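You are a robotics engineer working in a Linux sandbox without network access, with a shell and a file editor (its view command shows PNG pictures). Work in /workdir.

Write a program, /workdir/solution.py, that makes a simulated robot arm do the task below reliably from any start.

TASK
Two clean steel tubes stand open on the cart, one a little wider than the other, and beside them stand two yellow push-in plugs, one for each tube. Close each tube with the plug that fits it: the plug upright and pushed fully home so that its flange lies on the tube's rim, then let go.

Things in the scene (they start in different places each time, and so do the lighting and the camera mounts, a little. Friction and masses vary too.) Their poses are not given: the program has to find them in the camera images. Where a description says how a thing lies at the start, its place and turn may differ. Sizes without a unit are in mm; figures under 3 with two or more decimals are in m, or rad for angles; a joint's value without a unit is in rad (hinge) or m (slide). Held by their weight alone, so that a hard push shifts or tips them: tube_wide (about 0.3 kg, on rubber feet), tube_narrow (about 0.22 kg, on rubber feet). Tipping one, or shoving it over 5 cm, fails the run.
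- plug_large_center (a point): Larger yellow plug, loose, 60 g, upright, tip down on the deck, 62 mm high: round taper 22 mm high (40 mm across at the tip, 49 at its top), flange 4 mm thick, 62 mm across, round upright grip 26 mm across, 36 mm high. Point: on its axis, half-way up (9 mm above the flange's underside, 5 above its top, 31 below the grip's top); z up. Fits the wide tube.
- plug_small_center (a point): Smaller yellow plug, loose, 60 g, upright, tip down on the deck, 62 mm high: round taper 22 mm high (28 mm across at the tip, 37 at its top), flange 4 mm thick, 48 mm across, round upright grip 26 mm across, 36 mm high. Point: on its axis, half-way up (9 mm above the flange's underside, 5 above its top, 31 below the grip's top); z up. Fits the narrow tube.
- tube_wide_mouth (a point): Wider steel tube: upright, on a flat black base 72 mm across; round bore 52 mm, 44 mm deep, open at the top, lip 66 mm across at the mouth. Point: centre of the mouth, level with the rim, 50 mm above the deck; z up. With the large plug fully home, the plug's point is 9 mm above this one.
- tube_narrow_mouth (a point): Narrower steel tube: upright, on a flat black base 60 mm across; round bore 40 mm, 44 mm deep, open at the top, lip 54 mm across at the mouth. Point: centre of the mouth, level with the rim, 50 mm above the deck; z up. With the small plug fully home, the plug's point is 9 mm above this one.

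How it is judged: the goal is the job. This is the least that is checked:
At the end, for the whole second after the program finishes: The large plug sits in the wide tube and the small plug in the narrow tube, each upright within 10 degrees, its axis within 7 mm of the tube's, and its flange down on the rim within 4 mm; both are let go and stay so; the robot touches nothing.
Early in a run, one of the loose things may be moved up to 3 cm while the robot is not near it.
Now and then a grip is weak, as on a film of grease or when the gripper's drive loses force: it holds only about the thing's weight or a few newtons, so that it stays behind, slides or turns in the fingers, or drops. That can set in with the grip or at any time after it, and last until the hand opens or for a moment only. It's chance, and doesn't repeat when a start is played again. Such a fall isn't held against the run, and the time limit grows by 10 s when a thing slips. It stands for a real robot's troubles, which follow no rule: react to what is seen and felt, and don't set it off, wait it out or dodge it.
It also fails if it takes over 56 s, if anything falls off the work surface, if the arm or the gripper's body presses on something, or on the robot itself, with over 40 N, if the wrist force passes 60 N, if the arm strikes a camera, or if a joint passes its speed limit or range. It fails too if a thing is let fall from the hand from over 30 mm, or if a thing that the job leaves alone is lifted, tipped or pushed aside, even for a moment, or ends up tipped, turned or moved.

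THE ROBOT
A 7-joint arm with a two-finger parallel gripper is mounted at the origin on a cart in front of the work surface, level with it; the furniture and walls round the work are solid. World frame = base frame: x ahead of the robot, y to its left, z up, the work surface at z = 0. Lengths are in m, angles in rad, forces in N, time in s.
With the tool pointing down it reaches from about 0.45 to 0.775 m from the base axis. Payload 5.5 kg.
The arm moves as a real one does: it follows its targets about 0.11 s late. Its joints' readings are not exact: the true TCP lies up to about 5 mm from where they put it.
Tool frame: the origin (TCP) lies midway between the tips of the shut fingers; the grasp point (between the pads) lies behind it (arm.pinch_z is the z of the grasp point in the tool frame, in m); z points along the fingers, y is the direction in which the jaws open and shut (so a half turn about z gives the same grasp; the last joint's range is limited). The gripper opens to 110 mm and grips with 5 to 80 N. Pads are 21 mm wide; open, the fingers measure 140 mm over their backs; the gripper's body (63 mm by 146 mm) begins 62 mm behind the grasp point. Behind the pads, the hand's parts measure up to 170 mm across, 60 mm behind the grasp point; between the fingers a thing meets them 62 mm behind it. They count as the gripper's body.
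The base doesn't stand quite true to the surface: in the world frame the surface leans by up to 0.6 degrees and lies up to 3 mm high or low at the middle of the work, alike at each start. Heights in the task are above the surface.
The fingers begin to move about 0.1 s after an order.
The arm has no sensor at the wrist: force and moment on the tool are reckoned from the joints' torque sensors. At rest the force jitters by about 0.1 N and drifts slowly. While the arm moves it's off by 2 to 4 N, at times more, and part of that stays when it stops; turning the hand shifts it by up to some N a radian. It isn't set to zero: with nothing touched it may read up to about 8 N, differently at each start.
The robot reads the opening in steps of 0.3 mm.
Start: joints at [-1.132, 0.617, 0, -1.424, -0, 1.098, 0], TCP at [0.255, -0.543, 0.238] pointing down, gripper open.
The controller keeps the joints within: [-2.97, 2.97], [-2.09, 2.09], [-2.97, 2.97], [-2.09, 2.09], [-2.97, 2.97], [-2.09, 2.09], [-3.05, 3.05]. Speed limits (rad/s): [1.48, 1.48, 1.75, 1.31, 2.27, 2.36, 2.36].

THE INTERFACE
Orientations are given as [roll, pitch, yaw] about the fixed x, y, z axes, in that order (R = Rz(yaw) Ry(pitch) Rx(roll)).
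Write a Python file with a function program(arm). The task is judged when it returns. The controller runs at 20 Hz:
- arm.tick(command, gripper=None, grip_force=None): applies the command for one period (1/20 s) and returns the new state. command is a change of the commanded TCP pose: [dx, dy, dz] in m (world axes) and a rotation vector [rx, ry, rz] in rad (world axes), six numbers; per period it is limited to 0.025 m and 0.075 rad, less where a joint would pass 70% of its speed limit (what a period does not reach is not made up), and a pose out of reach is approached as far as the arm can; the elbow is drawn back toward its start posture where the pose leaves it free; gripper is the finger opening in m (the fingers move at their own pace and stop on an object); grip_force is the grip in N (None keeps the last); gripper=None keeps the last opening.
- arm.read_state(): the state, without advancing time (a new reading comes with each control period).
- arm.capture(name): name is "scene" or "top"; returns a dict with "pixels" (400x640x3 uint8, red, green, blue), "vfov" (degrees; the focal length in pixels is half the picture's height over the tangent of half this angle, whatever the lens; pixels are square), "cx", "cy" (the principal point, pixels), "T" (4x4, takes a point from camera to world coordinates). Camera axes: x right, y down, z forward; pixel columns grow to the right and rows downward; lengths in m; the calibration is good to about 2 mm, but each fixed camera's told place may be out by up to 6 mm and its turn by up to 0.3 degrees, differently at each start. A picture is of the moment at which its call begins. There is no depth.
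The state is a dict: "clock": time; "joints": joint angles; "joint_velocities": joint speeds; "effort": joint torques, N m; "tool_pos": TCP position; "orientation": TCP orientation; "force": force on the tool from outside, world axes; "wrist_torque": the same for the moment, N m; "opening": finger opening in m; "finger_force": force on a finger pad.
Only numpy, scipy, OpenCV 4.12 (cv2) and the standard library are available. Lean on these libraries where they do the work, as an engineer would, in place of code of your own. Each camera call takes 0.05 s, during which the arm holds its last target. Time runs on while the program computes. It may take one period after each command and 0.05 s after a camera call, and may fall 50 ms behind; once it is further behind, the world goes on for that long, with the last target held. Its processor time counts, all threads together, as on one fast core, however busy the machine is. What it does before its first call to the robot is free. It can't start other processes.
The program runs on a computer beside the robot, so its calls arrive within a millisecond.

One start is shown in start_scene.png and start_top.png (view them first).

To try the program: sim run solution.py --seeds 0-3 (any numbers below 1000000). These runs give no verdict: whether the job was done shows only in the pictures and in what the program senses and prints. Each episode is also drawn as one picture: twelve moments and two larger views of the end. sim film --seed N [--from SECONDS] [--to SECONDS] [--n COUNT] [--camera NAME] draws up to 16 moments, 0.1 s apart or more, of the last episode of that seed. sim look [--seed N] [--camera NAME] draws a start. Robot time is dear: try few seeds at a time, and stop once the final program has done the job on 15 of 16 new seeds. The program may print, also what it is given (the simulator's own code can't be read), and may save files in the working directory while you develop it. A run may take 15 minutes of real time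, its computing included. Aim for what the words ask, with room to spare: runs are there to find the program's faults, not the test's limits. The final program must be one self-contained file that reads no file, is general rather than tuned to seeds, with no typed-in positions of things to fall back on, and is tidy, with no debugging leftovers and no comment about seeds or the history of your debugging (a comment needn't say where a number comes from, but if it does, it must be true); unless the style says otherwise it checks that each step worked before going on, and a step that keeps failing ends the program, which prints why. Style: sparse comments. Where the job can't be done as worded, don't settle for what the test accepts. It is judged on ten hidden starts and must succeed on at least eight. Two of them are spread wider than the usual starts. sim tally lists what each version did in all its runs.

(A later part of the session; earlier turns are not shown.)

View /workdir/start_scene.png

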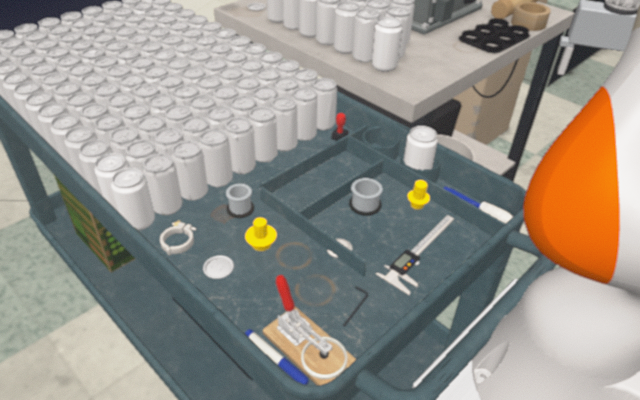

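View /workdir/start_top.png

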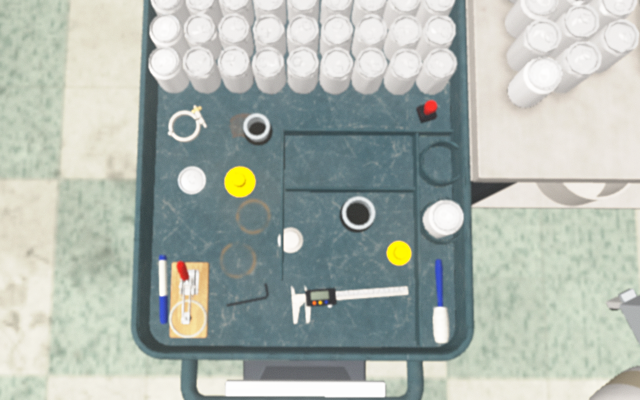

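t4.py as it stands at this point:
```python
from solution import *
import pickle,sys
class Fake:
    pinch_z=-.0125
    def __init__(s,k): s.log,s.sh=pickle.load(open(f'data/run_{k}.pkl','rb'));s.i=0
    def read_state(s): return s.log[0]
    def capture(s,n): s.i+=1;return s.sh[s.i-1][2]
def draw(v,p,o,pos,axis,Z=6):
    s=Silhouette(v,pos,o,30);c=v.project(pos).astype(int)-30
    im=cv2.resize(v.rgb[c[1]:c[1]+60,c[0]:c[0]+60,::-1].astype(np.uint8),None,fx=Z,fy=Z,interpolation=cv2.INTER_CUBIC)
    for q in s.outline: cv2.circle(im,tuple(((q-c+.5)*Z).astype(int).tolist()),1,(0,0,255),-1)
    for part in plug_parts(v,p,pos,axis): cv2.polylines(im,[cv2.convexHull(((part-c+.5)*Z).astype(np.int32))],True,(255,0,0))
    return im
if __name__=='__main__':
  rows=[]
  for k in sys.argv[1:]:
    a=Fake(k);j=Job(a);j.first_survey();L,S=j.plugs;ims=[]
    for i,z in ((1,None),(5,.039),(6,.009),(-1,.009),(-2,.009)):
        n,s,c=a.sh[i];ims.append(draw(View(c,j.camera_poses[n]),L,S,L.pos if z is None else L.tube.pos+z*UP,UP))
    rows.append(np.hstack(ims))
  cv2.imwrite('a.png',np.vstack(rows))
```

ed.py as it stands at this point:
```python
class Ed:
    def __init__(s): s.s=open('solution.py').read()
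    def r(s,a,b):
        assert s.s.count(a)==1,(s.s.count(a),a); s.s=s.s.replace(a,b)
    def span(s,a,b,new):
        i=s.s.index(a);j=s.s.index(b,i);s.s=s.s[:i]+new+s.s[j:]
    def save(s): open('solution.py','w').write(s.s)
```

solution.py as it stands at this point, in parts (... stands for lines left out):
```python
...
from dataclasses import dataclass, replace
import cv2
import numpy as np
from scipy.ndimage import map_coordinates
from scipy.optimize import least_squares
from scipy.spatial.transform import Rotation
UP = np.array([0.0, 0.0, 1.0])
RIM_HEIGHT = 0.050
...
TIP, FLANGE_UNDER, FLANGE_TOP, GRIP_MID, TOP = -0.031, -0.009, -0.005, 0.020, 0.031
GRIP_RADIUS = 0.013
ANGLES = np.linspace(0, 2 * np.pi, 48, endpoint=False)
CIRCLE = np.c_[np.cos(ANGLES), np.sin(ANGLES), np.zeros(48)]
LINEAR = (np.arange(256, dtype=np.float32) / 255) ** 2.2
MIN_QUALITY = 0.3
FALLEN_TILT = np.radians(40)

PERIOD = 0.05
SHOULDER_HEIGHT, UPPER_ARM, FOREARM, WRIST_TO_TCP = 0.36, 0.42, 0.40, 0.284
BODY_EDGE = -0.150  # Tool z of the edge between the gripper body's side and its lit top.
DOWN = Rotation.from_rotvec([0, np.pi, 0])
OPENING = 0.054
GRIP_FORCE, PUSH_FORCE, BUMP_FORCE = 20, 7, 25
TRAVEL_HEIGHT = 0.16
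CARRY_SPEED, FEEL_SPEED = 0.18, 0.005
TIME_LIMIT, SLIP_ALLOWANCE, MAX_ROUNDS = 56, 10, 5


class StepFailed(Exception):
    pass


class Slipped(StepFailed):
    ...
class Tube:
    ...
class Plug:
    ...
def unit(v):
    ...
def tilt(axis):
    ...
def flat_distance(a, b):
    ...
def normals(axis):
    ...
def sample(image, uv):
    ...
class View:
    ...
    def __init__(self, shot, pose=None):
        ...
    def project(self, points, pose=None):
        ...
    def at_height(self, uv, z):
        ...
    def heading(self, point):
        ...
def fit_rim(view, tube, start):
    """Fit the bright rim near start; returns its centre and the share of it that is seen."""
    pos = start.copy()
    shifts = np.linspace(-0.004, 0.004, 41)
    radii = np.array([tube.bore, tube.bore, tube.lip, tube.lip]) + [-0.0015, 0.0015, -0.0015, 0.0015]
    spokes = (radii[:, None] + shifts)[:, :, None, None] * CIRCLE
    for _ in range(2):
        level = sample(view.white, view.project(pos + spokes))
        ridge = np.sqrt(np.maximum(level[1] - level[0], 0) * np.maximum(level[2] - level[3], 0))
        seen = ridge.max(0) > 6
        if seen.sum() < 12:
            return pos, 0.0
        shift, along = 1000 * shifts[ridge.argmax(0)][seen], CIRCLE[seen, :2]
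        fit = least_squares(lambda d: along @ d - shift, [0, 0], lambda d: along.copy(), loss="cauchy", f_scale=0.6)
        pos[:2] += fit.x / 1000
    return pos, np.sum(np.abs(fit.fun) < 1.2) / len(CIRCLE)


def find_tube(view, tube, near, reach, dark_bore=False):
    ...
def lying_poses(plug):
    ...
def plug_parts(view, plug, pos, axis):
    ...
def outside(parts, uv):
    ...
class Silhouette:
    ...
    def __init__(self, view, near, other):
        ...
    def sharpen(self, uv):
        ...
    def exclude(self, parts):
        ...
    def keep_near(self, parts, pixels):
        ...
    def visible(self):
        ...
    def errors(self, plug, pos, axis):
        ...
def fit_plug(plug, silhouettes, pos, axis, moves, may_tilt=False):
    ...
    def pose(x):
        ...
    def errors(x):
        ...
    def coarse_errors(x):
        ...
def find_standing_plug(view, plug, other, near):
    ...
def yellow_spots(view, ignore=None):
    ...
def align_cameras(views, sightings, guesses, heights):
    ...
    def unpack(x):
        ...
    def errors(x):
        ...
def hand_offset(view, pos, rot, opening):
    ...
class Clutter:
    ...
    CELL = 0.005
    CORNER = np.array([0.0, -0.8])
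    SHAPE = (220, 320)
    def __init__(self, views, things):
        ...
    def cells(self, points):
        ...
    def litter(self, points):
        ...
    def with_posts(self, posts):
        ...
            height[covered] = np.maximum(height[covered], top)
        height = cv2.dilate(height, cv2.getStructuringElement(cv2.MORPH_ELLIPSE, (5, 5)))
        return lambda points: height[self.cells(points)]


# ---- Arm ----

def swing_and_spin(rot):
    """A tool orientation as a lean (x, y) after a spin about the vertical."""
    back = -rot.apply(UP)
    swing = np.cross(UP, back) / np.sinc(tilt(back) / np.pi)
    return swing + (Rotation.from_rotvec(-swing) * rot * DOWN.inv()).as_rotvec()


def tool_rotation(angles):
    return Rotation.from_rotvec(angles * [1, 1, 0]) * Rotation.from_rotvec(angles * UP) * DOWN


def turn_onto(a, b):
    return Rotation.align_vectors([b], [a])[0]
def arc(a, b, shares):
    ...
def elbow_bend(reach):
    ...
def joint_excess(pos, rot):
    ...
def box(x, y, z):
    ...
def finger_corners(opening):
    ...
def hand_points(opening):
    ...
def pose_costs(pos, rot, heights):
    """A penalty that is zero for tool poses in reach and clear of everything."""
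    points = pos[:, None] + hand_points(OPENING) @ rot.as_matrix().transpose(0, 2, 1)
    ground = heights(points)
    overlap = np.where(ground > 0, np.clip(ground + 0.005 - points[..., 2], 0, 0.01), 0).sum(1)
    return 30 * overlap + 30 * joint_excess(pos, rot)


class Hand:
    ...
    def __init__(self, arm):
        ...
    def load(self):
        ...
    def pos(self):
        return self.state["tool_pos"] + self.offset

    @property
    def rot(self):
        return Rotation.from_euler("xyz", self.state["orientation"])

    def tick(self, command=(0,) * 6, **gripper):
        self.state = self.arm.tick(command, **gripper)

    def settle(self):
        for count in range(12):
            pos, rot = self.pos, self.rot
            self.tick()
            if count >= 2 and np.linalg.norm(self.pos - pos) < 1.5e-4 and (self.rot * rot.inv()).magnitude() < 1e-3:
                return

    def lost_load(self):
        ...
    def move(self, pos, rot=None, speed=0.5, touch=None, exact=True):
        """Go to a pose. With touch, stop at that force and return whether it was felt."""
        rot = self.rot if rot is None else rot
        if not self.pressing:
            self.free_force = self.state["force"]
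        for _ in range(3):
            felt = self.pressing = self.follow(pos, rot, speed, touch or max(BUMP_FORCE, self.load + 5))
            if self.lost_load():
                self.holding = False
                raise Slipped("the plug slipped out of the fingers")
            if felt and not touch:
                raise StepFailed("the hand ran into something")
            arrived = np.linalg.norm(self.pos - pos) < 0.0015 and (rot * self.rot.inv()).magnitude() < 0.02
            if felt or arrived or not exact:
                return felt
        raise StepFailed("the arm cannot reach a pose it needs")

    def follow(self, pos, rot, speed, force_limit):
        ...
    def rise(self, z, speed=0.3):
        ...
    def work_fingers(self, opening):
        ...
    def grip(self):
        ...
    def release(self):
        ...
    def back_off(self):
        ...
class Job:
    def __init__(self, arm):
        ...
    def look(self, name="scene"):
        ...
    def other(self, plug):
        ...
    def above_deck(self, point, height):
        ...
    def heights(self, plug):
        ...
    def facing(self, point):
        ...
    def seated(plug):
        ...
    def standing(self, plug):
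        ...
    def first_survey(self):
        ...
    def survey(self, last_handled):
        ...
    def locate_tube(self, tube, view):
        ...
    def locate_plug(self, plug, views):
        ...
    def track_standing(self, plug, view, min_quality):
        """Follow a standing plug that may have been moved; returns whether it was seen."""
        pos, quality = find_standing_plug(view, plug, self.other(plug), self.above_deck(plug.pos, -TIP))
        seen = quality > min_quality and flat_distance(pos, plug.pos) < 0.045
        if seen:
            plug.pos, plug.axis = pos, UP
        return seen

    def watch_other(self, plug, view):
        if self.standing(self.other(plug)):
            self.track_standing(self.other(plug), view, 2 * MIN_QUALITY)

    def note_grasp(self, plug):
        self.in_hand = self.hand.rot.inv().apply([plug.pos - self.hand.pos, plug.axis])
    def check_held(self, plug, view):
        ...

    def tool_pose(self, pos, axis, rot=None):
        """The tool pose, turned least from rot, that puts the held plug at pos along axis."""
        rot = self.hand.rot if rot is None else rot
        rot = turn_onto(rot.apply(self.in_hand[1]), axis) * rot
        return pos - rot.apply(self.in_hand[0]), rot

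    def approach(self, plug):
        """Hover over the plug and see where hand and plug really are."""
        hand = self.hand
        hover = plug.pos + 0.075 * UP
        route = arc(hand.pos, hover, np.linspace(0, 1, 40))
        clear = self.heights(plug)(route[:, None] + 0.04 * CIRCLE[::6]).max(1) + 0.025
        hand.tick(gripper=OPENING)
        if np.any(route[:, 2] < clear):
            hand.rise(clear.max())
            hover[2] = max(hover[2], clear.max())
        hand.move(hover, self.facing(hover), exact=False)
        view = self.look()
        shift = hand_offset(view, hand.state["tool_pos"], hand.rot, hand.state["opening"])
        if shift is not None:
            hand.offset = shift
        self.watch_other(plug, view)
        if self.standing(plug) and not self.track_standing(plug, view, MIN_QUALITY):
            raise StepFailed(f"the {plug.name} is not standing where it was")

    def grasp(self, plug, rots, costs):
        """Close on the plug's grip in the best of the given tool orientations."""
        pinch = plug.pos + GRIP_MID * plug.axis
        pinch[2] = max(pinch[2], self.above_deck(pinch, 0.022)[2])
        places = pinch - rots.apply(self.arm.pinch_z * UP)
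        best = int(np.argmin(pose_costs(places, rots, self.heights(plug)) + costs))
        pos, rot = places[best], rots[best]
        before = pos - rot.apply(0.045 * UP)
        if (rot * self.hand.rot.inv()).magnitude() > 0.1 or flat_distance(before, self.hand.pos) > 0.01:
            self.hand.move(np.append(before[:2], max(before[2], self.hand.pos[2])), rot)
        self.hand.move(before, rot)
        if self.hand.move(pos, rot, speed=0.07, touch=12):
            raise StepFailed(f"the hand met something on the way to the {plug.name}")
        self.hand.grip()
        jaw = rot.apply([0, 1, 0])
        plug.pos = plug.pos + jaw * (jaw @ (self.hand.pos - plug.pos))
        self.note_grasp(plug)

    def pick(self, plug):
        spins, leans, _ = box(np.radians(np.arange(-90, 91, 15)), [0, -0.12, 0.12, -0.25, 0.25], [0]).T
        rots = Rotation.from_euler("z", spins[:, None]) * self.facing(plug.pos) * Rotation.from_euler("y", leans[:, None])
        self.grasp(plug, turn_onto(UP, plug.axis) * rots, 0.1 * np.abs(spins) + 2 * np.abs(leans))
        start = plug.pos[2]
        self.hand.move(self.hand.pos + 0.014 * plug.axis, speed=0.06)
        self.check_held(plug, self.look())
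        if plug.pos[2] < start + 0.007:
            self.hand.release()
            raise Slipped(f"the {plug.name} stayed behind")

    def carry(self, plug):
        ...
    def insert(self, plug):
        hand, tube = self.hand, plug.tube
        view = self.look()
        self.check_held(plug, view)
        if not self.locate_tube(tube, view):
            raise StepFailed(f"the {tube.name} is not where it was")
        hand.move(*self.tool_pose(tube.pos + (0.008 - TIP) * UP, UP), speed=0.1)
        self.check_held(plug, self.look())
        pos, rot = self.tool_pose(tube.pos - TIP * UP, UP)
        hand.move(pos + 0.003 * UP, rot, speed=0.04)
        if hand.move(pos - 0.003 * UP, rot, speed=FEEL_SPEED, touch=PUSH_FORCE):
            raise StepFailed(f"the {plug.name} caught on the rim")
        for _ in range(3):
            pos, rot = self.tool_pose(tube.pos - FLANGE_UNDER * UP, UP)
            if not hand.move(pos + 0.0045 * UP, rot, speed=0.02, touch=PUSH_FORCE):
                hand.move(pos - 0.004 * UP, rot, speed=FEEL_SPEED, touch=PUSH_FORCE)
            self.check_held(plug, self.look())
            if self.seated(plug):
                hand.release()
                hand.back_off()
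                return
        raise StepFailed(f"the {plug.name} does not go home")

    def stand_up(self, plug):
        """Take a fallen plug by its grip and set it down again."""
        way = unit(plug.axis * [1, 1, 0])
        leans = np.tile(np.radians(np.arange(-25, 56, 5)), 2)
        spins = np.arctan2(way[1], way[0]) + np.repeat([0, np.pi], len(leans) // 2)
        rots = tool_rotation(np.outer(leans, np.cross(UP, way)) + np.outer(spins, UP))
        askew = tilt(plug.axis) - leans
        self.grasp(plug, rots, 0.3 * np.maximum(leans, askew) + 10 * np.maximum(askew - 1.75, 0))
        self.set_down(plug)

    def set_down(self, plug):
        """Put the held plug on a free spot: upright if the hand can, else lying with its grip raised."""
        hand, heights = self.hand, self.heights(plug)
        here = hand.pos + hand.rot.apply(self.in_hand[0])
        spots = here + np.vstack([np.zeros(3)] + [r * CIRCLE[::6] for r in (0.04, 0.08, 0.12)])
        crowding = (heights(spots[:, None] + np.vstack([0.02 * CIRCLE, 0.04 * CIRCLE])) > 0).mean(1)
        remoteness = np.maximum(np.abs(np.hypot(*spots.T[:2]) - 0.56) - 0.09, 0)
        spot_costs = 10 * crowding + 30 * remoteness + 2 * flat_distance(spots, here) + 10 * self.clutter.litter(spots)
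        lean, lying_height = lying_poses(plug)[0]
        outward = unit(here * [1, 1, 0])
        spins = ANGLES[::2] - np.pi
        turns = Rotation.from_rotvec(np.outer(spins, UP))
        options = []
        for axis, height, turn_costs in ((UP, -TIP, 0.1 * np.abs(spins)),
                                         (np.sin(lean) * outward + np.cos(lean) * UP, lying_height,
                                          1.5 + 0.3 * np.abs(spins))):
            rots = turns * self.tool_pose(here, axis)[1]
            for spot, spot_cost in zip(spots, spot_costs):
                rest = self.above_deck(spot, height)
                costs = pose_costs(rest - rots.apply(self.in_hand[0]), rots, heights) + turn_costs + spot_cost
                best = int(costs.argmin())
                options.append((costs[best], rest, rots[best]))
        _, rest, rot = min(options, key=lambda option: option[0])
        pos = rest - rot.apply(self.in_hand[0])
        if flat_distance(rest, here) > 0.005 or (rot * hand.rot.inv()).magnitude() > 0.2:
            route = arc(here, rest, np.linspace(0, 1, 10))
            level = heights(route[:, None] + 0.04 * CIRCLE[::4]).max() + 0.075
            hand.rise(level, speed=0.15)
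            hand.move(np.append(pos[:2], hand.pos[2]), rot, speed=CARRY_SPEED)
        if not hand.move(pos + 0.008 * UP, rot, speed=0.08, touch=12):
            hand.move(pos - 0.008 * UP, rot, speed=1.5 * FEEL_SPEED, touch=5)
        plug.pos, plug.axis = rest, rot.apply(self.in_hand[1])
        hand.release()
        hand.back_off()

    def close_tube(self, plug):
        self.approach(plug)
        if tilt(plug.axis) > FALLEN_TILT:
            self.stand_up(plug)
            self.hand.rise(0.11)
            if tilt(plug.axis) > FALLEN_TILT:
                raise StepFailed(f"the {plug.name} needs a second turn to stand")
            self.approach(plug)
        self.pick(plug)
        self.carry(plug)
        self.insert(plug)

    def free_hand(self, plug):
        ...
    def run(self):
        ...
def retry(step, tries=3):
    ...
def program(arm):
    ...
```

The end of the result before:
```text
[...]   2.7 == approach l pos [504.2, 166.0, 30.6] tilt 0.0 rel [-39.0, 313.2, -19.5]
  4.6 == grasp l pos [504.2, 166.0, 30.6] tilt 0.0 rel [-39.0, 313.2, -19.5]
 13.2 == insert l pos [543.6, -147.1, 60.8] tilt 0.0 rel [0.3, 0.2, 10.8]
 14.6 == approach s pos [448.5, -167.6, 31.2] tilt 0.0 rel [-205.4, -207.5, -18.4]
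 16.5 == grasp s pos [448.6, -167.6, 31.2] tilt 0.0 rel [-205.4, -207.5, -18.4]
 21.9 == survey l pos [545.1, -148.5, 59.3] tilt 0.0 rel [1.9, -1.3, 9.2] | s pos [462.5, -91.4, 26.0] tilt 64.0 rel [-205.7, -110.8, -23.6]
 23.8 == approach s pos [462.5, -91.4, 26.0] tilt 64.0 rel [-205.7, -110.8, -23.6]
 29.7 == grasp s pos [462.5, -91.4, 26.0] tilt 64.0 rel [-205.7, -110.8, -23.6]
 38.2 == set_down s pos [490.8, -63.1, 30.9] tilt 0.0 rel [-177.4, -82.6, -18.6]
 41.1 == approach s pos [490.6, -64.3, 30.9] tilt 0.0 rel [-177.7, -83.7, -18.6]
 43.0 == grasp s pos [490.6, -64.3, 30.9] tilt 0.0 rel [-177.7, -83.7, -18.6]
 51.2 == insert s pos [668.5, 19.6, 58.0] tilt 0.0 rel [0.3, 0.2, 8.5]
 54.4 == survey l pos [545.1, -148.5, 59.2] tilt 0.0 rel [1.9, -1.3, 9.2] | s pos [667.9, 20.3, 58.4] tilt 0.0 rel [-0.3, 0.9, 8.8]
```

```bash
cd /workdir; sim film --seed 12 --from 14 --to 32.6 --n 16; python3 -c "
from t4 import *
for k,a0,a1 in (('3261522',26,40),('3455985',23.8,41)):
 a=Fake(k)
 for s in a.log[::7]:
  if a1>s['clock']>a0: print('%.2f'%s['clock'],(s['tool_pos']*1e3).round(1),swing_and_spin(Rotation.from_euler('xyz',s['orientation'])).round(2),s['joints'].round(2),s['force'].round())
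"; ls -t pics | head -1 | xargs -I{} cp pics/{} a.png
```

View /workdir/a.png

```text
picture: /workdir/pics/part_0_12.png
26.38 [ 631.6 -153.7  157.3] [ 0.    0.01 -0.8 ] [-0.29  0.83  0.1  -1.28 -0.08  1.05  0.61] [-0.  2.  0.]
26.73 [ 642.5 -155.5  157.2] [ 0.02  0.09 -0.51] [-0.31  0.9   0.14 -1.14 -0.12  1.19  0.34] [0. 2. 0.]
27.08 [ 653.2 -157.4  157.2] [ 0.03  0.16 -0.23] [-0.31  0.99  0.17 -0.99 -0.15  1.34  0.07] [ 1.  3. -1.]
27.43 [ 654.7 -157.6  157.2] [ 0.03  0.17 -0.18] [-0.3   1.    0.15 -0.96 -0.14  1.36  0.02] [ 2.  3. -0.]
27.78 [ 655.  -157.7  113.1] [ 0.03  0.17 -0.18] [-0.29  1.05  0.13 -0.98 -0.12  1.29  0.01] [1. 3. 2.]
28.13 [ 654.4 -157.6   57.9] [ 0.03  0.17 -0.18] [-0.28  1.13  0.11 -0.98 -0.11  1.21  0.  ] [ 1.  0. -1.]
28.48 [ 653.8 -157.5   51.5] [ 0.03  0.17 -0.18] [-0.27  1.13  0.09 -0.99 -0.1   1.2  -0.  ] [2. 1. 1.]
28.83 [ 649.7 -156.7   27.9] [ 0.03  0.17 -0.18] [-0.27  1.16  0.08 -1.   -0.09  1.16 -0.01] [2. 2. 1.]
29.18 [ 647.  -156.2   12.6] [ 0.03  0.17 -0.18] [-0.26  1.18  0.06 -1.01 -0.07  1.13 -0.01] [2. 2. 1.]
29.53 [ 647.  -156.2   12.6] [ 0.03  0.17 -0.18] [-0.26  1.18  0.05 -1.01 -0.07  1.13 -0.02] [2. 2. 1.]
29.88 [ 647.  -156.2   41.3] [ 0.03  0.17 -0.18] [-0.26  1.13  0.05 -1.02 -0.06  1.17 -0.02] [ 2.  1. -2.]
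30.23 [ 647.2 -156.3   76.9] [ 0.03  0.17 -0.18] [-0.25  1.08  0.04 -1.02 -0.05  1.21 -0.03] [ 1.  2. -2.]
30.58 [ 645.1 -154.7   77.1] [-0.    0.17 -0.21] [-0.22  1.07  0.01 -1.04 -0.05  1.2   0.02] [ 1. -0. -2.]
30.93 [ 632.1 -142.3   76.8] [-0.23  0.19 -0.42] [-0.04  1.04 -0.15 -1.14 -0.14  1.14  0.37] [ 0.  3. -1.]
31.28 [ 615.8 -128.    76.8] [-0.51  0.22 -0.68] [ 0.2   1.07 -0.33 -1.2  -0.24  1.13  0.8 ] [ 2.  1. -0.]
31.63 [ 599.3 -114.3   76.9] [-0.79  0.24 -0.93] [ 0.4   1.17 -0.49 -1.22 -0.32  1.18  1.22] [ 0.  2. -0.]
31.98 [ 582.5 -101.2   77. ] [-1.07  0.26 -1.19] [ 0.55  1.32 -0.61 -1.2  -0.38  1.28  1.6 ] [1. 2. 2.]
32.33 [565.5 -88.7  77.1] [-1.35  0.29 -1.44] [ 0.66  1.49 -0.7  -1.15 -0.42  1.42  1.94] [ 1.  1. -2.]
24.12 [456.5 -96.7 155.6] [-0.   -0.   -0.89] [-0.26  0.48  0.06 -1.91 -0.04  0.75  0.72] [-1.  2.  0.]
24.48 [455.1 -95.4 155.6] [-0.   -0.01 -0.58] [-0.31  0.48  0.13 -1.92 -0.09  0.74  0.46] [-0.  1.  1.]
24.82 [453.5 -93.8 155.6] [-0.01 -0.02 -0.2 ] [-0.37  0.48  0.21 -1.94 -0.15  0.73  0.13] [-1.  1. -1.]
25.18 [451.9 -92.2 155.6] [-0.02 -0.02  0.18] [-0.42  0.47  0.28 -1.95 -0.21  0.72 -0.19] [1. 0. 1.]
25.52 [450.3 -90.6 155.6] [-0.02 -0.03  0.56] [-0.48  0.48  0.35 -1.96 -0.27  0.71 -0.52] [ 2. -0.  2.]
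25.88 [448.6 -89.  155.6] [-0.03 -0.04  0.94] [-0.52  0.48  0.41 -1.97 -0.32  0.71 -0.86] [4. 1. 2.]
26.23 [447.  -87.4 155.6] [-0.03 -0.05  1.32] [-0.55  0.48  0.45 -1.99 -0.35  0.7  -1.2 ] [4. 2. 1.]
26.57 [445.4 -85.8 155.6] [-0.04 -0.05  1.7 ] [-0.57  0.48  0.49 -2.   -0.39  0.69 -1.54] [5. 2. 2.]
26.93 [443.7 -84.2 155.6] [-0.04 -0.06  2.08] [-0.6   0.48  0.53 -2.01 -0.43  0.69 -1.88] [5. 4. 1.]
27.27 [442.2 -82.7 155.6] [-0.05 -0.07  2.44] [-0.62  0.47  0.55 -2.02 -0.45  0.68 -2.21] [6. 4. 2.]
27.62 [441.7 -82.3 155.6] [-0.05 -0.07  2.54] [-0.6   0.47  0.53 -2.03 -0.44  0.67 -2.33] [6. 5. 2.]
27.98 [442.1 -82.5 129.5] [-0.05 -0.07  2.54] [-0.56  0.52  0.48 -2.04 -0.48  0.61 -2.29] [6. 5. 5.]
28.32 [441.5 -82.3  68.5] [-0.05 -0.07  2.54] [-0.45  0.64  0.34 -2.05 -0.55  0.47 -2.22] [4. 4. 1.]
28.68 [442.2 -82.7  61.7] [-0.05 -0.07  2.54] [-0.42  0.65  0.32 -2.05 -0.54  0.45 -2.23] [4. 4. 3.]
29.02 [443.9 -83.8  37.8] [-0.05 -0.07  2.54] [-0.38  0.7   0.26 -2.04 -0.55  0.39 -2.22] [6. 3. 1.]
29.38 [444.9 -84.5  22.4] [-0.05 -0.07  2.54] [-0.35  0.74  0.22 -2.03 -0.55  0.36 -2.22] [5. 4. 0.]
29.73 [445.  -84.6  22.3] [-0.05 -0.07  2.54] [-0.35  0.74  0.22 -2.03 -0.54  0.36 -2.23] [5. 4. 0.]
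30.07 [445.  -84.6  48.7] [-0.05 -0.07  2.54] [-0.37  0.68  0.25 -2.03 -0.49  0.41 -2.28] [ 5.  4. -1.]
30.43 [445.1 -84.6  74.9] [-0.05 -0.07  2.54] [-0.39  0.62  0.27 -2.04 -0.44  0.46 -2.33] [5. 4. 0.]
30.77 [445.5 -84.5  75. ] [-0.06 -0.06  2.47] [-0.35  0.61  0.23 -2.03 -0.42  0.47 -2.27] [4. 4. 0.]
31.12 [448.  -83.8  74.9] [-0.12 -0.02  2.14] [-0.19  0.62  0.09 -1.99 -0.34  0.52 -1.96] [5. 4. 2.]
31.48 [450.9 -83.1  74.9] [-0.18  0.04  1.77] [-0.02  0.65 -0.06 -1.95 -0.27  0.59 -1.61] [4. 2. 1.]
31.82 [453.8 -82.4  74.9] [-0.24  0.09  1.39] [ 0.13  0.69 -0.2  -1.9  -0.2   0.66 -1.26] [5. 2. 1.]
32.17 [456.6 -81.6  74.9] [-0.31  0.14  1.02] [ 0.25  0.74 -0.32 -1.84 -0.14  0.73 -0.9 ] [4. 1. 1.]
32.52 [459.5 -80.8  74.9] [-0.37  0.19  0.64] [ 0.36  0.81 -0.42 -1.79 -0.09  0.8  -0.55] [5. 3. 2.]
32.88 [462.4 -80.1  74.9] [-0.44  0.24  0.27] [ 0.45  0.87 -0.51 -1.73 -0.05  0.88 -0.19] [3. 3. 3.]
33.23 [465.3 -79.3  75. ] [-0.5   0.29 -0.11] [ 0.51  0.95 -0.58 -1.68 -0.01  0.96  0.17] [2. 4. 2.]
33.58 [468.2 -78.4  75. ] [-0.56  0.35 -0.48] [ 0.57  1.02 -0.65 -1.62  0.02  1.04  0.54] [0. 4. 0.]
33.92 [471.1 -77.6  75. ] [-0.63  0.4  -0.86] [ 0.61  1.09 -0.7  -1.55  0.04  1.12  0.91] [1. 7. 2.]
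34.27 [474.  -76.8  75. ] [-0.69  0.45 -1.23] [ 0.63  1.17 -0.74 -1.49  0.05  1.2   1.28] [1. 9. 0.]
34.62 [476.8 -75.9  75. ] [-0.76  0.5  -1.61] [ 0.65  1.24 -0.78 -1.43  0.06  1.28  1.65] [ 1.  8. -1.]
34.98 [479.7 -75.   75. ] [-0.82  0.55 -1.98] [ 0.66  1.3  -0.8  -1.36  0.05  1.36  2.02] [ 2.  9. -3.]
35.33 [481.1 -74.6  74.9] [-0.85  0.58 -2.16] [ 0.65  1.32 -0.78 -1.33  0.02  1.4   2.23] [ 3.  8. -4.]
35.67 [481.2 -74.6  69. ] [-0.85  0.58 -2.17] [ 0.62  1.3  -0.71 -1.32 -0.04  1.39  2.28] [ 4.  9. -3.]
36.02 [481.1 -74.6  52.5] [-0.85  0.58 -2.17] [ 0.58  1.31 -0.65 -1.31 -0.09  1.39  2.33] [ 4.  7. -3.]
36.38 [481.2 -74.6  50.9] [-0.85  0.58 -2.17] [ 0.55  1.29 -0.6  -1.31 -0.13  1.39  2.37] [ 4.  8. -3.]
36.73 [481.2 -74.6  48.3] [-0.85  0.58 -2.17] [ 0.53  1.28 -0.56 -1.3  -0.17  1.39  2.4 ] [ 4.  7. -3.]
37.08 [481.2 -74.7  46.1] [-0.85  0.58 -2.17] [ 0.51  1.28 -0.52 -1.3  -0.2   1.4   2.42] [5. 8. 7.]
37.42 [481.2 -74.6  46.1] [-0.85  0.58 -2.17] [ 0.49  1.27 -0.49 -1.3  -0.23  1.4   2.44] [ 3.  8. -3.]
37.77 [486.3 -67.3  51.6] [-0.85  0.58 -2.17] [ 0.48  1.26 -0.46 -1.28 -0.25  1.43  2.45] [ 1.  7. -5.]
38.12 [500.4 -46.4  66.6] [-0.85  0.58 -2.17] [ 0.48  1.25 -0.43 -1.22 -0.27  1.5   2.46] [ 2.  8. -3.]
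38.48 [500.3 -46.3  78.2] [-0.85  0.58 -2.17] [ 0.47  1.22 -0.42 -1.23 -0.29  1.51  2.46] [ 3.  9. -5.]
38.83 [500.6 -46.2 109.7] [-0.85  0.58 -2.17] [ 0.47  1.16 -0.41 -1.26 -0.31  1.54  2.45] [ 4.  8. -3.]
39.17 [500.2 -46.5 109.8] [-0.84  0.57 -2.15] [ 0.46  1.15 -0.39 -1.27 -0.33  1.53  2.44] [ 4.  8. -3.]
39.52 [498.1 -50.1 109.1] [-0.69  0.47 -1.93] [ 0.39  1.02 -0.3  -1.38 -0.33  1.38  2.24] [ 2.  8. -1.]
39.88 [495.  -54.6 108.2] [-0.5   0.34 -1.63] [ 0.26  0.87 -0.19 -1.53 -0.33  1.18  1.93] [ 1.  8. -1.]
40.23 [491.8 -59.1 107.2] [-0.3   0.2  -1.34] [ 0.09  0.74 -0.07 -1.68 -0.3   0.97  1.57] [1. 7. 1.]
40.58 [488.6 -63.5 106.2] [-0.1   0.07 -1.04] [-0.13  0.65  0.08 -1.8  -0.22  0.77  1.14] [1. 3. 2.]
40.92 [487.2 -65.9 106. ] [-0.    0.   -0.89] [-0.27  0.62  0.17 -1.85 -0.16  0.68  0.89] [1. 4. 1.]
```

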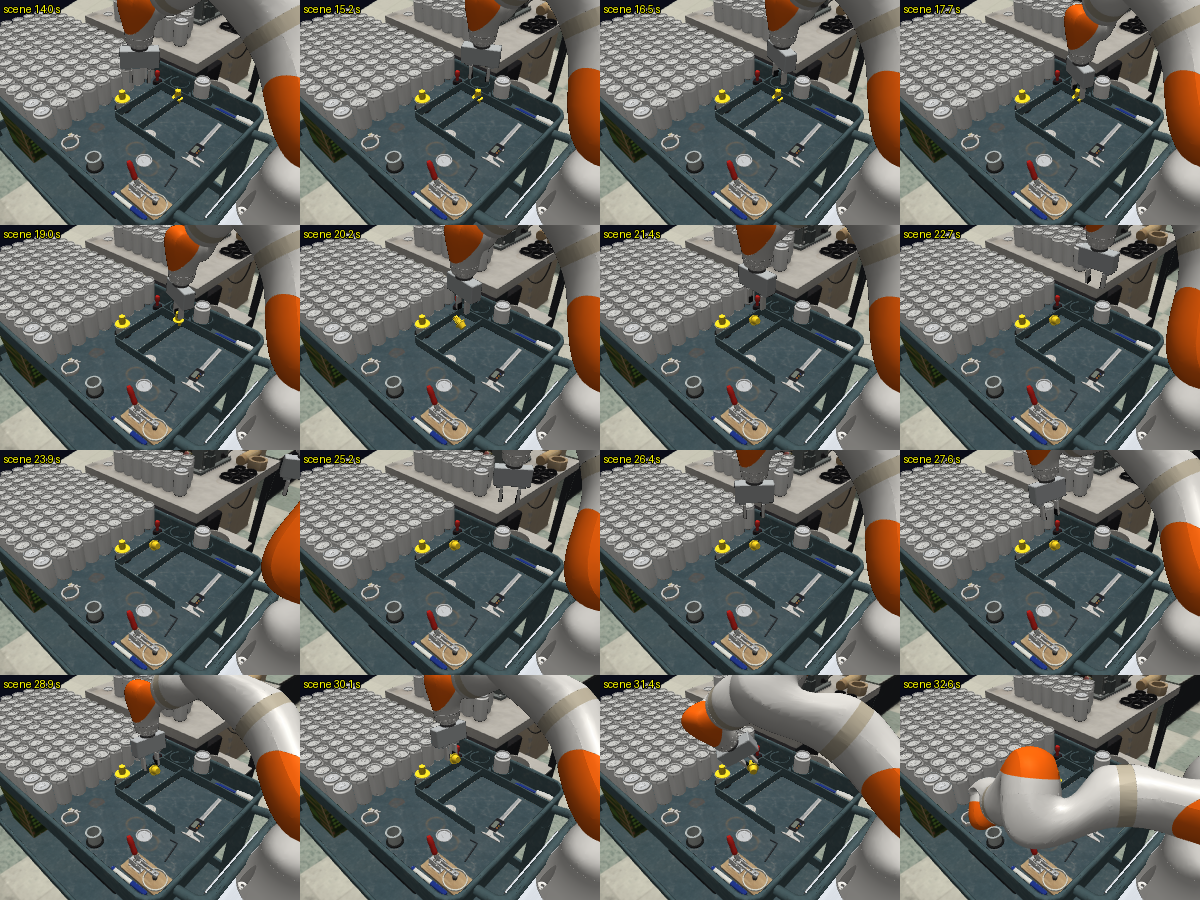

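```bash
cd /workdir; python3 - <<'E'
from ed import *
e=Ed()
e.r('''    return 30 * overlap + 30 * joint_excess(pos, rot)
''','''    lean = tilt(-rot.apply(UP).T)
    return 30 * overlap + 30 * joint_excess(pos, rot) + 1000 * np.maximum(lean - MAX_LEAN, 0)
''')
e.r("TRAVEL_HEIGHT = 0.16\n","TRAVEL_HEIGHT = 0.16\nMAX_LEAN = 1.0  # Keeps the wrist above the deck and the cart's edge.\n")
e.span("    def approach","        view = self.look()\n        shift",'''    def travel(self, plug, pos, rot, speed=0.5):
        """Go to a pose, or over it, high enough for the hand and its load to clear everything."""
        hand = self.hand
        shares = np.linspace(0, 1, 40)
        route = arc(hand.pos, pos, shares)
        start = swing_and_spin(hand.rot)
        rots = tool_rotation(start + np.outer(shares, swing_and_spin(rot) - start))
        shape = hand_points(OPENING)
        if hand.holding:
            shape = np.vstack([shape, self.in_hand[0] + box(*[[-0.031, 0, 0.031]] * 3)])
        points = route[:, None] + shape @ rots.as_matrix().transpose(0, 2, 1)
        shortfall = (self.heights(plug)(points) + 0.02 - points[..., 2]).max(1)
        if shortfall.max() > 0:
            level = (route[:, 2] + shortfall).max()
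            hand.rise(level, speed=min(speed, 0.3))
            pos = np.append(pos[:2], max(pos[2], level))
        hand.move(pos, rot, speed=speed, exact=False)

    def approach(self, plug):
        """Hover over the plug and see where hand and plug really are."""
        hand = self.hand
        hand.tick(gripper=OPENING)
        self.travel(plug, plug.pos + 0.075 * UP, self.facing(plug.pos))
''')
e.r('''        if self.standing(plug) and not self.track_standing(plug, view, MIN_QUALITY):
            raise StepFailed(f"the {plug.name} is not standing where it was")
''','''        track = self.track_standing if self.standing(plug) else self.track_leaning
        if not track(plug, view, MIN_QUALITY):
            raise StepFailed(f"the {plug.name} is not where it was")
''')
e.r('''    def watch_other''','''    def track_leaning(self, plug, view, min_quality):
        silhouette = Silhouette(view, plug.pos, self.other(plug))
        if not silhouette.visible:
            return False
        pos, _, quality = fit_plug(plug, [silhouette], plug.pos, plug.axis, np.eye(3)[:2])
        if quality > min_quality:
            plug.pos = pos
        return quality > min_quality

    def watch_other''')
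e.r("self.hand.move(np.append(before[:2], max(before[2], self.hand.pos[2])), rot)","self.travel(plug, np.append(before[:2], max(before[2], plug.pos[2] + 0.06)), rot)")
e.r('''        self.grasp(plug, rots, 0.3 * np.maximum(leans, askew) + 10 * np.maximum(askew - 1.75, 0))
''','''        # The hand will lean by askew once the plug is upright; too much of it takes a second turn.
        costs = 0.3 * np.maximum(leans, askew) + 0.5 * (askew > MAX_LEAN) + 10 * np.maximum(askew - 1.75, 0)
        self.grasp(plug, rots, costs + 0.05 * self.hand.turn_to(rots))
''')
e.span("def swing_and_spin","def tool_rotation",'''def swing_and_spin(rot):
    """A tool orientation as a lean (x, y) after a spin about the vertical."""
    back = -rot.apply(UP)
    swing = np.cross(UP, back) / np.sinc(tilt(back.T) / np.pi)[..., None]
    return swing + (Rotation.from_rotvec(-swing) * rot * DOWN.inv()).as_rotvec()


''')
e.r('''    def tick(self''','''    def turn_to(self, rot):
        return np.linalg.norm(swing_and_spin(rot) - swing_and_spin(self.rot), axis=-1)

    def tick(self''')
e.span("        spins = ANGLES[::2]","        if not hand.move(pos + 0.008",'''        raised = np.sin(lean) * unit(here * [1, 1, 0]) + np.cos(lean) * UP
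        turns = Rotation.from_rotvec(np.outer(ANGLES[::2], UP))
        options = []
        for axis, height, penalties in ((UP, -TIP, 0), (raised, lying_height, 4 - 0.5 * CIRCLE[::2, 0])):
            rots = turns * self.carried_turn(axis)
            penalties = penalties + 0.15 * hand.turn_to(rots)
            for spot, spot_cost in zip(spots, spot_costs):
                rest = self.above_deck(spot, height)
                costs = pose_costs(rest - rots.apply(self.in_hand[0]), rots, heights) + penalties + spot_cost
                best = int(costs.argmin())
                options.append((costs[best], rest, rots[best]))
        _, rest, rot = min(options, key=lambda option: option[0])
        pos = rest - rot.apply(self.in_hand[0])
        if flat_distance(rest, here) > 0.005 or hand.turn_to(rot) > 0.2:
            self.travel(plug, pos + 0.02 * UP, rot, speed=CARRY_SPEED)
''')
e.r("        outward = unit(here * [1, 1, 0])\n","")
e.r('''        raised = np.sin(lean) * unit(here * [1, 1, 0]) + np.cos(lean) * UP
        turns = Rotation.from_rotvec(np.outer(ANGLES[::2], UP))
''','''        turns = Rotation.from_rotvec(np.outer(ANGLES[::2], UP))
        way = unit(hand.rot.apply(self.in_hand[1]) * [1, 1, 0] + 1e-9 * CIRCLE[0])
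        raised = np.sin(lean) * way + np.cos(lean) * UP
        outwardness = turns.apply(way) @ unit(here)  # A grip that points away from the base is easier to take.
''')
e.r("4 - 0.5 * CIRCLE[::2, 0]","4 - 0.5 * outwardness")
e.r("self.carried_turn(axis)","self.tool_pose(here, axis)[1]")
e.r("(rot * self.hand.rot.inv()).magnitude() > 0.1","self.hand.turn_to(rot) > 0.1")
e.r("(rot * self.rot.inv()).magnitude() < 0.02","self.turn_to(rot) < 0.02")
e.r("(self.rot * rot.inv()).magnitude() < 1e-3","self.turn_to(rot) < 1e-3")
e.span("        if tilt(plug.axis) > FALLEN_TILT:\n            self.stand","        self.pick(plug)",'''        for _ in range(2):
            if tilt(plug.axis) > FALLEN_TILT:
                self.stand_up(plug)
                self.hand.rise(plug.pos[2] + 0.065)
                self.approach(plug)
        if tilt(plug.axis) > FALLEN_TILT:
            raise StepFailed(f"the {plug.name} could not be stood up")
''')
e.r('''Rotation.from_euler("z", spins[:, None]) * self.facing(plug.pos) * Rotation.from_euler("y", leans[:, None])''','''self.facing(plug.pos) * Rotation.from_euler("ZY", np.c_[spins, leans])''')
e.save()
E
mv data/log_* old/; (cat solution.py dbg_tail.py; sed "s/and s.n==0/and s.n==0 and st['clock']>15/" inj_tail.py; echo DROP_AT=.045) > inj2.py; sim run inj2.py --seeds 12-14; grep -h '==' data/log_* | grep -v check_held| cut -c1-170; mv data/log_* old/; cat solution.py dbg_tail.py > dev.py; sim run dev.py --seeds 12; cut -c1-170 data/log_*
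```

```text
seed 12: ran (39.61 s, 0.41 s of it while the program computed)
  peaks (forces smoothed over 0.04 s; joint_speed as a share of its limit): {'wrist_N': 34.15, 'joint_speed': 0.55}
  printed:
    At 20.6 s: the plug slipped out of the fingers.
    At 28.5 s: the hand met something on the way to the small plug.
    At 36.3 s: the hand met something on the way to the small plug.
    Giving up: the hand ran into something.
    id 3261522
      2.7 hand_offset [0.6, 2.8, -1.5]
     15.1 hand_offset [1.2, 2.6, -2.6]
     23.9 == survey l pos [679.3, -14.0, 59.4] tilt 0.0 rel [0.5, 0.4, 9.2] | s pos [570.4, -216.4, 22.0] tilt 108.4 rel [48.6, -477.3, -27.3]
     25.9 hand_offset [1.2, 2.6, -2.6]
     31.8 == survey l pos [679.3, -14.1, 59.4] tilt 0.0 rel [0.5, 0.3, 9.3] | s pos [570.3, -216.5, 22.1] tilt 108.3 rel [48.5, -477.4, -27.2]
     33.8 hand_offset [1.3, 2.4, -2.2]
     37.5 == survey l pos [679.3, -14.1, 59.4] tilt 0.0 rel [0.5, 0.3, 9.3] | s pos [570.3, -216.5, 22.1] tilt 108.3 rel [48.5, -477.4, -27.2]
     37.9 == survey l pos [679.3, -14.1, 59.4] tilt 0.0 rel [0.5, 0.3, 9.3] | s pos [570.3, -216.5, 22.1] tilt 108.3 rel [48.5, -477.4, -27.2]
     38.3 == survey l pos [679.3, -14.1, 59.4] tilt 0.0 rel [0.5, 0.3, 9.3] | s pos [570.3, -216.5, 22.1] tilt 108.3 rel [48.5, -477.4, -27.2]
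seed 13: stopped at 56.00 s: out of time (56.0 s, 0.09 s of it while the program computed)
  peaks (forces smoothed over 0.04 s; joint_speed as a share of its limit): {'wrist_N': 16.7, 'joint_speed': 0.7}
  printed:
    At 19.2 s: the plug slipped out of the fingers.
    id 3455985
      2.7 hand_offset [3.3, 3.1, 0.8]
     14.7 hand_offset [3.8, 2.4, 0.0]
     22.0 == survey l pos [545.3, -148.3, 59.0] tilt 0.0 rel [2.1, -1.1, 9.0] | s pos [455.5, -99.1, 25.5] tilt 63.5 rel [-212.7, -118.6, -24.0]
     23.9 hand_offset [3.7, 2.6, 0.0]
     36.6 hand_offset [4.3, 2.6, 0.4]
     48.5 hand_offset [4.1, 2.9, 0.8]
seed 14: stopped at 66.00 s: out of time (66.0 s, 0.39 s of it while the program computed)
  peaks (forces smoothed over 0.04 s; joint_speed as a share of its limit): {'wrist_N': 16.41, 'joint_speed': 0.7}
  printed:
    At 18.2 s: the plug slipped out of the fingers.
    At 28.0 s: the plug slipped out of the fingers.
    id 3205561
      2.6 hand_offset [2.6, 5.6, -2.0]
     13.6 hand_offset [4.1, 5.3, -2.6]
     21.3 == survey l pos [526.6, -5.5, 58.7] tilt 0.0 rel [2.0, 0.3, 8.8] | s pos [542.0, -157.6, 20.3] tilt 104.9 rel [-115.3, -330.0, -29.7]
     23.4 hand_offset [3.7, 5.0, -3.1]
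     31.7 == survey l pos [526.6, -5.6, 58.7] tilt 0.0 rel [2.0, 0.3, 8.8] | s pos [536.4, -155.0, 20.4] tilt 105.7 rel [-120.9, -327.4, -29.6]
     33.7 hand_offset [3.9, 4.8, -2.6]
     45.5 hand_offset [4.5, 4.8, -1.7]
     56.3 hand_offset [4.5, 4.8, -1.7]
seed 12 drawn, picture: /workdir/pics/film_25_12.png
seed 13 drawn, picture: /workdir/pics/film_25_13.png
seed 14 drawn, picture: /workdir/pics/film_25_14.png
3 run
  0.0 == first_survey l pos [560.8, 114.7, 31.1] tilt 0.0 rel [36.1, 120.6, -18.9] | s pos [579.5, -156.3, 30.7] tilt 0.0 rel [-92.3, -324.0, -19.3]
  2.6 == approach l pos [560.9, 114.5, 31.1] tilt 0.0 rel [36.2, 120.4, -18.9]
  4.4 == grasp l pos [560.9, 114.5, 31.1] tilt 0.0 rel [36.2, 120.4, -18.9]
 12.1 == insert l pos [525.4, -5.3, 60.0] tilt 0.0 rel [0.8, 0.5, 10.1]
 13.6 == approach s pos [578.0, -154.5, 30.7] tilt 0.0 rel [-93.9, -322.2, -19.3]
 15.4 == grasp s pos [578.0, -154.5, 30.7] tilt 0.0 rel [-93.9, -322.2, -19.3]
 21.3 == survey l pos [526.6, -5.5, 58.7] tilt 0.0 rel [2.0, 0.3, 8.8] | s pos [542.0, -157.6, 20.3] tilt 104.9 rel [-115.3, -330.0, -29.7]
 23.4 == approach s pos [542.1, -157.7, 20.3] tilt 104.9 rel [-115.2, -330.1, -29.7]
 27.4 == grasp s pos [542.1, -157.7, 20.3] tilt 104.9 rel [-115.2, -330.1, -29.7]
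 28.0 == set_down s pos [542.1, -157.7, 20.3] tilt 104.9 rel [-115.2, -330.1, -29.7]
 31.7 == survey l pos [526.6, -5.6, 58.7] tilt 0.0 rel [2.0, 0.3, 8.8] | s pos [536.4, -155.0, 20.4] tilt 105.7 rel [-120.9, -327.4, -29.6]
 33.7 == approach s pos [536.6, -155.0, 20.4] tilt 105.7 rel [-120.7, -327.5, -29.6]
 37.7 == grasp s pos [536.6, -155.0, 20.4] tilt 105.7 rel [-120.7, -327.5, -29.6]
 43.8 == set_down s pos [536.6, -155.0, 25.3] tilt 65.6 rel [-120.7, -327.5, -24.7]
 45.5 == approach s pos [539.6, -146.7, 25.3] tilt 65.6 rel [-117.7, -319.1, -24.7]
 48.6 == grasp s pos [539.6, -146.7, 25.3] tilt 65.6 rel [-117.7, -319.1, -24.7]
 54.4 == set_down s pos [539.6, -146.7, 30.8] tilt 0.0 rel [-117.7, -319.1, -19.2]
 56.3 == approach s pos [538.3, -143.1, 30.8] tilt 0.0 rel [-119.0, -315.5, -19.2]
 58.6 == grasp s pos [538.3, -143.1, 30.8] tilt 0.0 rel [-119.0, -315.5, -19.2]
 66.0 == insert s pos [657.5, 172.7, 88.3] tilt 0.0 rel [0.2, 0.3, 38.3]
  0.0 == first_survey l pos [517.1, 159.0, 30.7] tilt 0.0 rel [-141.4, 181.7, -19.4] | s pos [542.8, -202.8, 32.1] tilt 0.0 rel [21.0, -463.7, -17.2]
  2.7 == approach l pos [517.2, 158.9, 30.7] tilt 0.0 rel [-141.3, 181.6, -19.4]
  4.5 == grasp l pos [517.2, 158.9, 30.7] tilt 0.0 rel [-141.3, 181.6, -19.4]
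 13.1 == insert l pos [679.2, -14.1, 59.8] tilt 0.0 rel [0.4, 0.3, 9.7]
 15.1 == approach s pos [543.0, -203.3, 32.1] tilt 0.0 rel [21.2, -464.2, -17.2]
 18.4 == grasp s pos [543.0, -203.3, 32.1] tilt 0.0 rel [21.2, -464.2, -17.2]
 23.9 == survey l pos [679.3, -14.0, 59.4] tilt 0.0 rel [0.5, 0.4, 9.2] | s pos [570.4, -216.4, 22.0] tilt 108.4 rel [48.6, -477.3, -27.3]
 25.9 == approach s pos [570.0, -216.3, 22.0] tilt 108.4 rel [48.2, -477.1, -27.3]
 28.5 == grasp s pos [570.0, -216.3, 22.0] tilt 108.4 rel [48.2, -477.1, -27.3]
 31.8 == survey l pos [679.3, -14.1, 59.4] tilt 0.0 rel [0.5, 0.3, 9.3] | s pos [570.3, -216.5, 22.1] tilt 108.3 rel [48.5, -477.4, -27.2]
 33.8 == approach s pos [570.3, -216.5, 22.1] tilt 108.3 rel [48.5, -477.4, -27.2]
 36.3 == grasp s pos [570.3, -216.5, 22.1] tilt 108.3 rel [48.5, -477.4, -27.2]
 37.5 == survey l pos [679.3, -14.1, 59.4] tilt 0.0 rel [0.5, 0.3, 9.3] | s pos [570.3, -216.5, 22.1] tilt 108.3 rel [48.5, -477.4, -27.2]
 37.9 == survey l pos [679.3, -14.1, 59.4] tilt 0.0 rel [0.5, 0.3, 9.3] | s pos [570.3, -216.5, 22.1] tilt 108.3 rel [48.5, -477.4, -27.2]
 38.3 == survey l pos [679.3, -14.1, 59.4] tilt 0.0 rel [0.5, 0.3, 9.3] | s pos [570.3, -216.5, 22.1] tilt 108.3 rel [48.5, -477.4, -27.2]
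  0.0 == first_survey l pos [504.2, 165.9, 30.6] tilt 0.0 rel [-39.0, 313.2, -19.5] | s pos [448.5, -167.4, 31.2] tilt 0.0 rel [-205.4, -207.3, -18.4]
  2.7 == approach l pos [504.2, 166.0, 30.6] tilt 0.0 rel [-39.0, 313.2, -19.5]
  4.6 == grasp l pos [504.2, 166.0, 30.6] tilt 0.0 rel [-39.0, 313.2, -19.5]
 13.4 == insert l pos [543.8, -147.0, 60.7] tilt 0.0 rel [0.6, 0.3, 10.7]
 14.7 == approach s pos [448.5, -167.5, 31.2] tilt 0.0 rel [-205.5, -207.4, -18.4]
 16.6 == grasp s pos [448.5, -167.5, 31.2] tilt 0.0 rel [-205.5, -207.4, -18.4]
 22.0 == survey l pos [545.3, -148.3, 59.0] tilt 0.0 rel [2.1, -1.1, 9.0] | s pos [455.5, -99.1, 25.5] tilt 63.5 rel [-212.7, -118.6, -24.0]
 23.9 == approach s pos [455.6, -99.4, 25.5] tilt 63.5 rel [-212.7, -118.9, -24.0]
 26.8 == grasp s pos [455.6, -99.4, 25.5] tilt 63.5 rel [-212.7, -118.9, -24.0]
 33.6 == set_down s pos [455.6, -139.4, 25.7] tilt 65.6 rel [-212.7, -158.9, -23.9]
 36.6 == approach s pos [453.3, -136.7, 25.7] tilt 65.6 rel [-214.9, -156.2, -23.9]
 40.2 == grasp s pos [453.3, -136.8, 25.7] tilt 65.6 rel [-214.9, -156.3, -23.9]
 46.2 == set_down s pos [538.2, -51.9, 30.9] tilt 0.0 rel [-130.1, -71.4, -18.7]
 48.5 == approach s pos [535.0, -51.1, 30.9] tilt 0.0 rel [-133.2, -70.6, -18.7]
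 50.8 == grasp s pos [535.0, -51.1, 30.9] tilt 0.0 rel [-133.2, -70.6, -18.7]
 56.0 == insert s pos [668.4, 19.7, 88.5] tilt 0.0 rel [0.2, 0.2, 38.9]
seed 12: ran (56.05 s, 0.1 s of it while the program computed)
  peaks (forces smoothed over 0.04 s; joint_speed as a share of its limit): {'wrist_N': 18.79, 'joint_speed': 0.56}
  printed:
    At 32.9 s: the small plug does not go home.
    Both tubes are closed.
    id 3261522
      2.7 hand_offset [0.6, 2.8, -1.5]
     15.1 hand_offset [1.2, 2.6, -2.6]
     42.5 == survey l pos [679.4, -13.8, 59.4] tilt 0.0 rel [0.5, 0.4, 9.2] | s pos [435.8, 262.5, 30.4] tilt 0.0 rel [-83.5, 0.8, -18.9]
     45.3 hand_offset [-0.2, 2.7, -1.8]
seed 12 drawn, picture: /workdir/pics/film_26_12.png
1 run
  0.0 fit_plug l d [0.0, 0.0, 0.0] tilt 0.0 q 1.00
  0.0 find_tube ([660.3, -21.2, 50.0], ([123.9, -27.7, 0.0], 1.0))
  0.0 fit_plug s d [-0.7, 1.2, 0.0] tilt 0.0 q 0.55
  0.0 find_tube ([523.9, 262.7, 50.0], ([-12.5, 256.2, 0.0], 0.98))
  0.0 fit_plug l d [-1.8, 0.8, 0.0] tilt 0.0 q 0.98
  0.0 fit_plug s d [-0.2, 1.7, 0.0] tilt 0.0 q 0.57
  0.0 fit_plug l d [-1.8, 0.8, 0.0] tilt 0.0 q 0.98
  0.0 find_tube ([658.4, -24.5, 50.0], ([-1.9, -3.3, 0.0], 0.92))
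  0.0 fit_plug s d [-0.2, 1.7, 0.0] tilt 0.0 q 0.57
  0.0 find_tube ([520.4, 259.5, 50.0], ([-3.4, -3.2, 0.0], 1.0))
  0.0 == first_survey l pos [517.1, 159.0, 30.7] tilt 0.0 rel [-141.4, 181.7, -19.4] | s pos [542.8, -202.8, 32.1] tilt 0.0 rel [21.0, -463.7, -17.2]
  2.7 hand_offset [0.6, 2.8, -1.5]
  2.7 fit_plug s d [-0.3, 1.6, 0.0] tilt 0.0 q 0.58
  2.7 fit_plug l d [-1.8, 0.8, 0.0] tilt 0.0 q 1.00
  2.7 == approach l pos [517.2, 158.9, 30.7] tilt 0.0 rel [-141.4, 181.6, -19.4]
  4.5 == grasp l pos [517.2, 158.9, 30.7] tilt 0.0 rel [-141.3, 181.7, -19.4]
  5.0 fit_plug s d [-0.4, 1.6, 0.0] tilt 0.0 q 0.60
  5.0 fit_plug l d [0.0, 0.0, 0.8] tilt 0.0 q 0.84
  5.0 == check_held l pos [517.2, 159.0, 45.5] tilt 0.0 rel [-141.3, 181.7, -4.6] inhand [0.0, 0.0, 6.7] F [ 0.1  1.9 -2.6]
  7.5 fit_plug s d [-0.3, 1.7, 0.0] tilt 0.0 q 0.56
  7.5 fit_plug l d [0.1, 0.1, 0.3] tilt 0.0 q 0.84
  7.5 == check_held l pos [658.5, -22.7, 101.4] tilt 0.0 rel [-0.0, 0.1, 51.3] inhand [0.0, 0.2, 6.3] F [-0.2  1.2 -0.2]
  7.5 find_tube ([678.9, -14.2, 50.1], ([20.4, 8.5, 0.0], 0.67))
  8.2 fit_plug s d [-0.4, 1.9, 0.0] tilt 0.0 q 0.58
  8.2 fit_plug l d [-0.1, -0.1, -0.3] tilt 0.0 q 0.76
  8.2 == check_held l pos [678.8, -14.3, 88.9] tilt 0.0 rel [-0.1, -0.1, 38.7] inhand [0.0, -0.0, 6.6] F [0.5 0.6 0. ]
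 12.2 fit_plug s d [-0.4, 1.8, 0.0] tilt 0.0 q 0.58
 12.2 fit_plug l d [0.1, 0.2, 0.4] tilt 0.0 q 0.81
 12.2 == check_held l pos [679.1, -14.0, 59.9] tilt 0.0 rel [0.2, 0.1, 9.7] inhand [0.0, 0.2, 6.2] F [-0.3  0.2  4. ]
 13.1 == insert l pos [679.1, -14.0, 59.9] tilt 0.0 rel [0.2, 0.1, 9.7]
 15.1 hand_offset [1.2, 2.6, -2.6]
 15.1 fit_plug s d [-0.3, 1.6, 0.0] tilt 0.0 q 0.61
 15.1 == approach s pos [543.0, -203.4, 32.1] tilt 0.0 rel [21.2, -464.3, -17.2]
 18.4 == grasp s pos [543.0, -203.4, 32.1] tilt 0.0 rel [21.2, -464.3, -17.2]
 18.9 fit_plug s d [1.1, 0.8, -1.0] tilt 0.0 q 0.61
 18.9 == check_held s pos [544.1, -202.7, 45.1] tilt 0.0 rel [22.3, -463.6, -4.2] inhand [-1.1, 0.7, 8.4] F [ 2.6  0.4 -0.9]
 22.7 fit_plug s d [-1.4, -2.4, -5.4] tilt 0.0 q 0.93
 22.7 == check_held s pos [520.4, 258.4, 95.0] tilt 0.0 rel [-1.4, -2.5, 45.6] inhand [-1.1, -2.1, 13.8] F [ 1.8 -0.7 -2.8]
 22.7 find_tube ([522.0, 260.6, 49.3], ([0.2, -0.2, 0.0], 0.77))
 23.1 fit_plug s d [-0.0, -0.0, -0.0] tilt 0.0 q 0.93
 23.1 == check_held s pos [521.7, 260.9, 88.3] tilt 0.0 rel [-0.1, 0.0, 39.0] inhand [-1.1, -2.1, 13.8] F [ 0.4 -0.5 -1.7]
 27.8 fit_plug s d [0.3, 0.6, 0.1] tilt 0.0 q 0.96
 27.8 == check_held s pos [522.2, 261.4, 54.4] tilt 0.0 rel [0.4, 0.6, 5.1] inhand [-1.1, -1.5, 13.8] F [2.1 2.1 0.5]
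 30.4 fit_plug s d [-0.1, -0.1, -0.2] tilt 0.0 q 1.00
 30.4 == check_held s pos [521.8, 260.7, 54.2] tilt 0.0 rel [0.0, -0.2, 4.9] inhand [-1.1, -1.6, 14.0] F [ 1.7  2.1 -0.9]
 32.9 fit_plug s d [0.0, 0.0, -0.1] tilt 0.0 q 0.96
 32.9 == check_held s pos [521.9, 260.9, 54.3] tilt 0.0 rel [0.1, -0.0, 5.0] inhand [-1.1, -1.6, 14.1] F [ 1.4  1.8 -0.6]
 32.9 == insert s pos [521.9, 260.9, 54.3] tilt 0.0 rel [0.1, -0.0, 5.0]
 38.7 == set_down s pos [441.9, 260.9, 30.5] tilt 0.0 rel [-79.9, -0.0, -18.8]
 42.5 fit_plug s d [0.4, 1.2, -0.1] tilt 2.3 q 1.00
 42.5 fit_plug s d [0.3, -0.1, -0.5] tilt 0.0 q 1.00
 42.5 find_tube ([519.4, 261.7, 49.3], ([-2.4, 0.8, 0.0], 1.0))
 42.5 fit_plug l d [1.5, -0.4, -0.1] tilt 1.5 q 0.96
 42.5 fit_plug l d [-0.2, 0.1, 0.4] tilt 0.0 q 0.96
 42.5 == survey l pos [679.4, -13.8, 59.4] tilt 0.0 rel [0.5, 0.4, 9.2] | s pos [435.8, 262.5, 30.4] tilt 0.0 rel [-83.5, 0.8, -18.9]
 45.3 hand_offset [-0.2, 2.7, -1.8]
 45.3 fit_plug s d [-1.3, 0.3, 0.0] tilt 0.0 q 0.99
 45.3 == approach s pos [436.0, 262.3, 30.5] tilt 0.0 rel [-83.4, 0.6, -18.8]
 47.2 == grasp s pos [436.0, 262.3, 30.5] tilt 0.0 rel [-83.4, 0.6, -18.8]
 47.8 fit_plug s d [-0.1, -0.1, 1.0] tilt 0.0 q 0.75
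 47.8 == check_held s pos [435.9, 262.2, 45.5] tilt 0.0 rel [-83.5, 0.5, -3.8] inhand [0.0, -0.1, 6.5] F [ 0.3  1.1 -0.9]
 49.5 fit_plug s d [-0.1, -0.1, -0.8] tilt 0.0 q 0.96
 49.5 == check_held s pos [519.2, 261.6, 99.5] tilt 0.0 rel [-0.2, -0.1, 50.2] inhand [0.0, -0.2, 7.3] F [ 1.1  2.9 -0. ]
 49.5 find_tube ([519.5, 261.6, 49.3], ([0.1, -0.1, 0.0], 0.81))
 50.0 fit_plug s d [0.1, 0.2, 0.6] tilt 0.0 q 0.78
 50.0 == check_held s pos [519.5, 261.8, 89.0] tilt 0.0 rel [0.1, 0.1, 39.7] inhand [0.0, -0.0, 6.7] F [1.2 2.2 0.5]
 53.8 fit_plug s d [0.1, 0.2, -1.0] tilt 0.0 q 0.98
 53.8 == check_held s pos [519.7, 262.0, 58.1] tilt 0.0 rel [0.3, 0.3, 8.8] inhand [0.0, 0.2, 7.7] F [-0.2  1.6  4.8]
 54.8 == insert s pos [519.7, 262.0, 58.1] tilt 0.0 rel [0.3, 0.3, 8.8]
```

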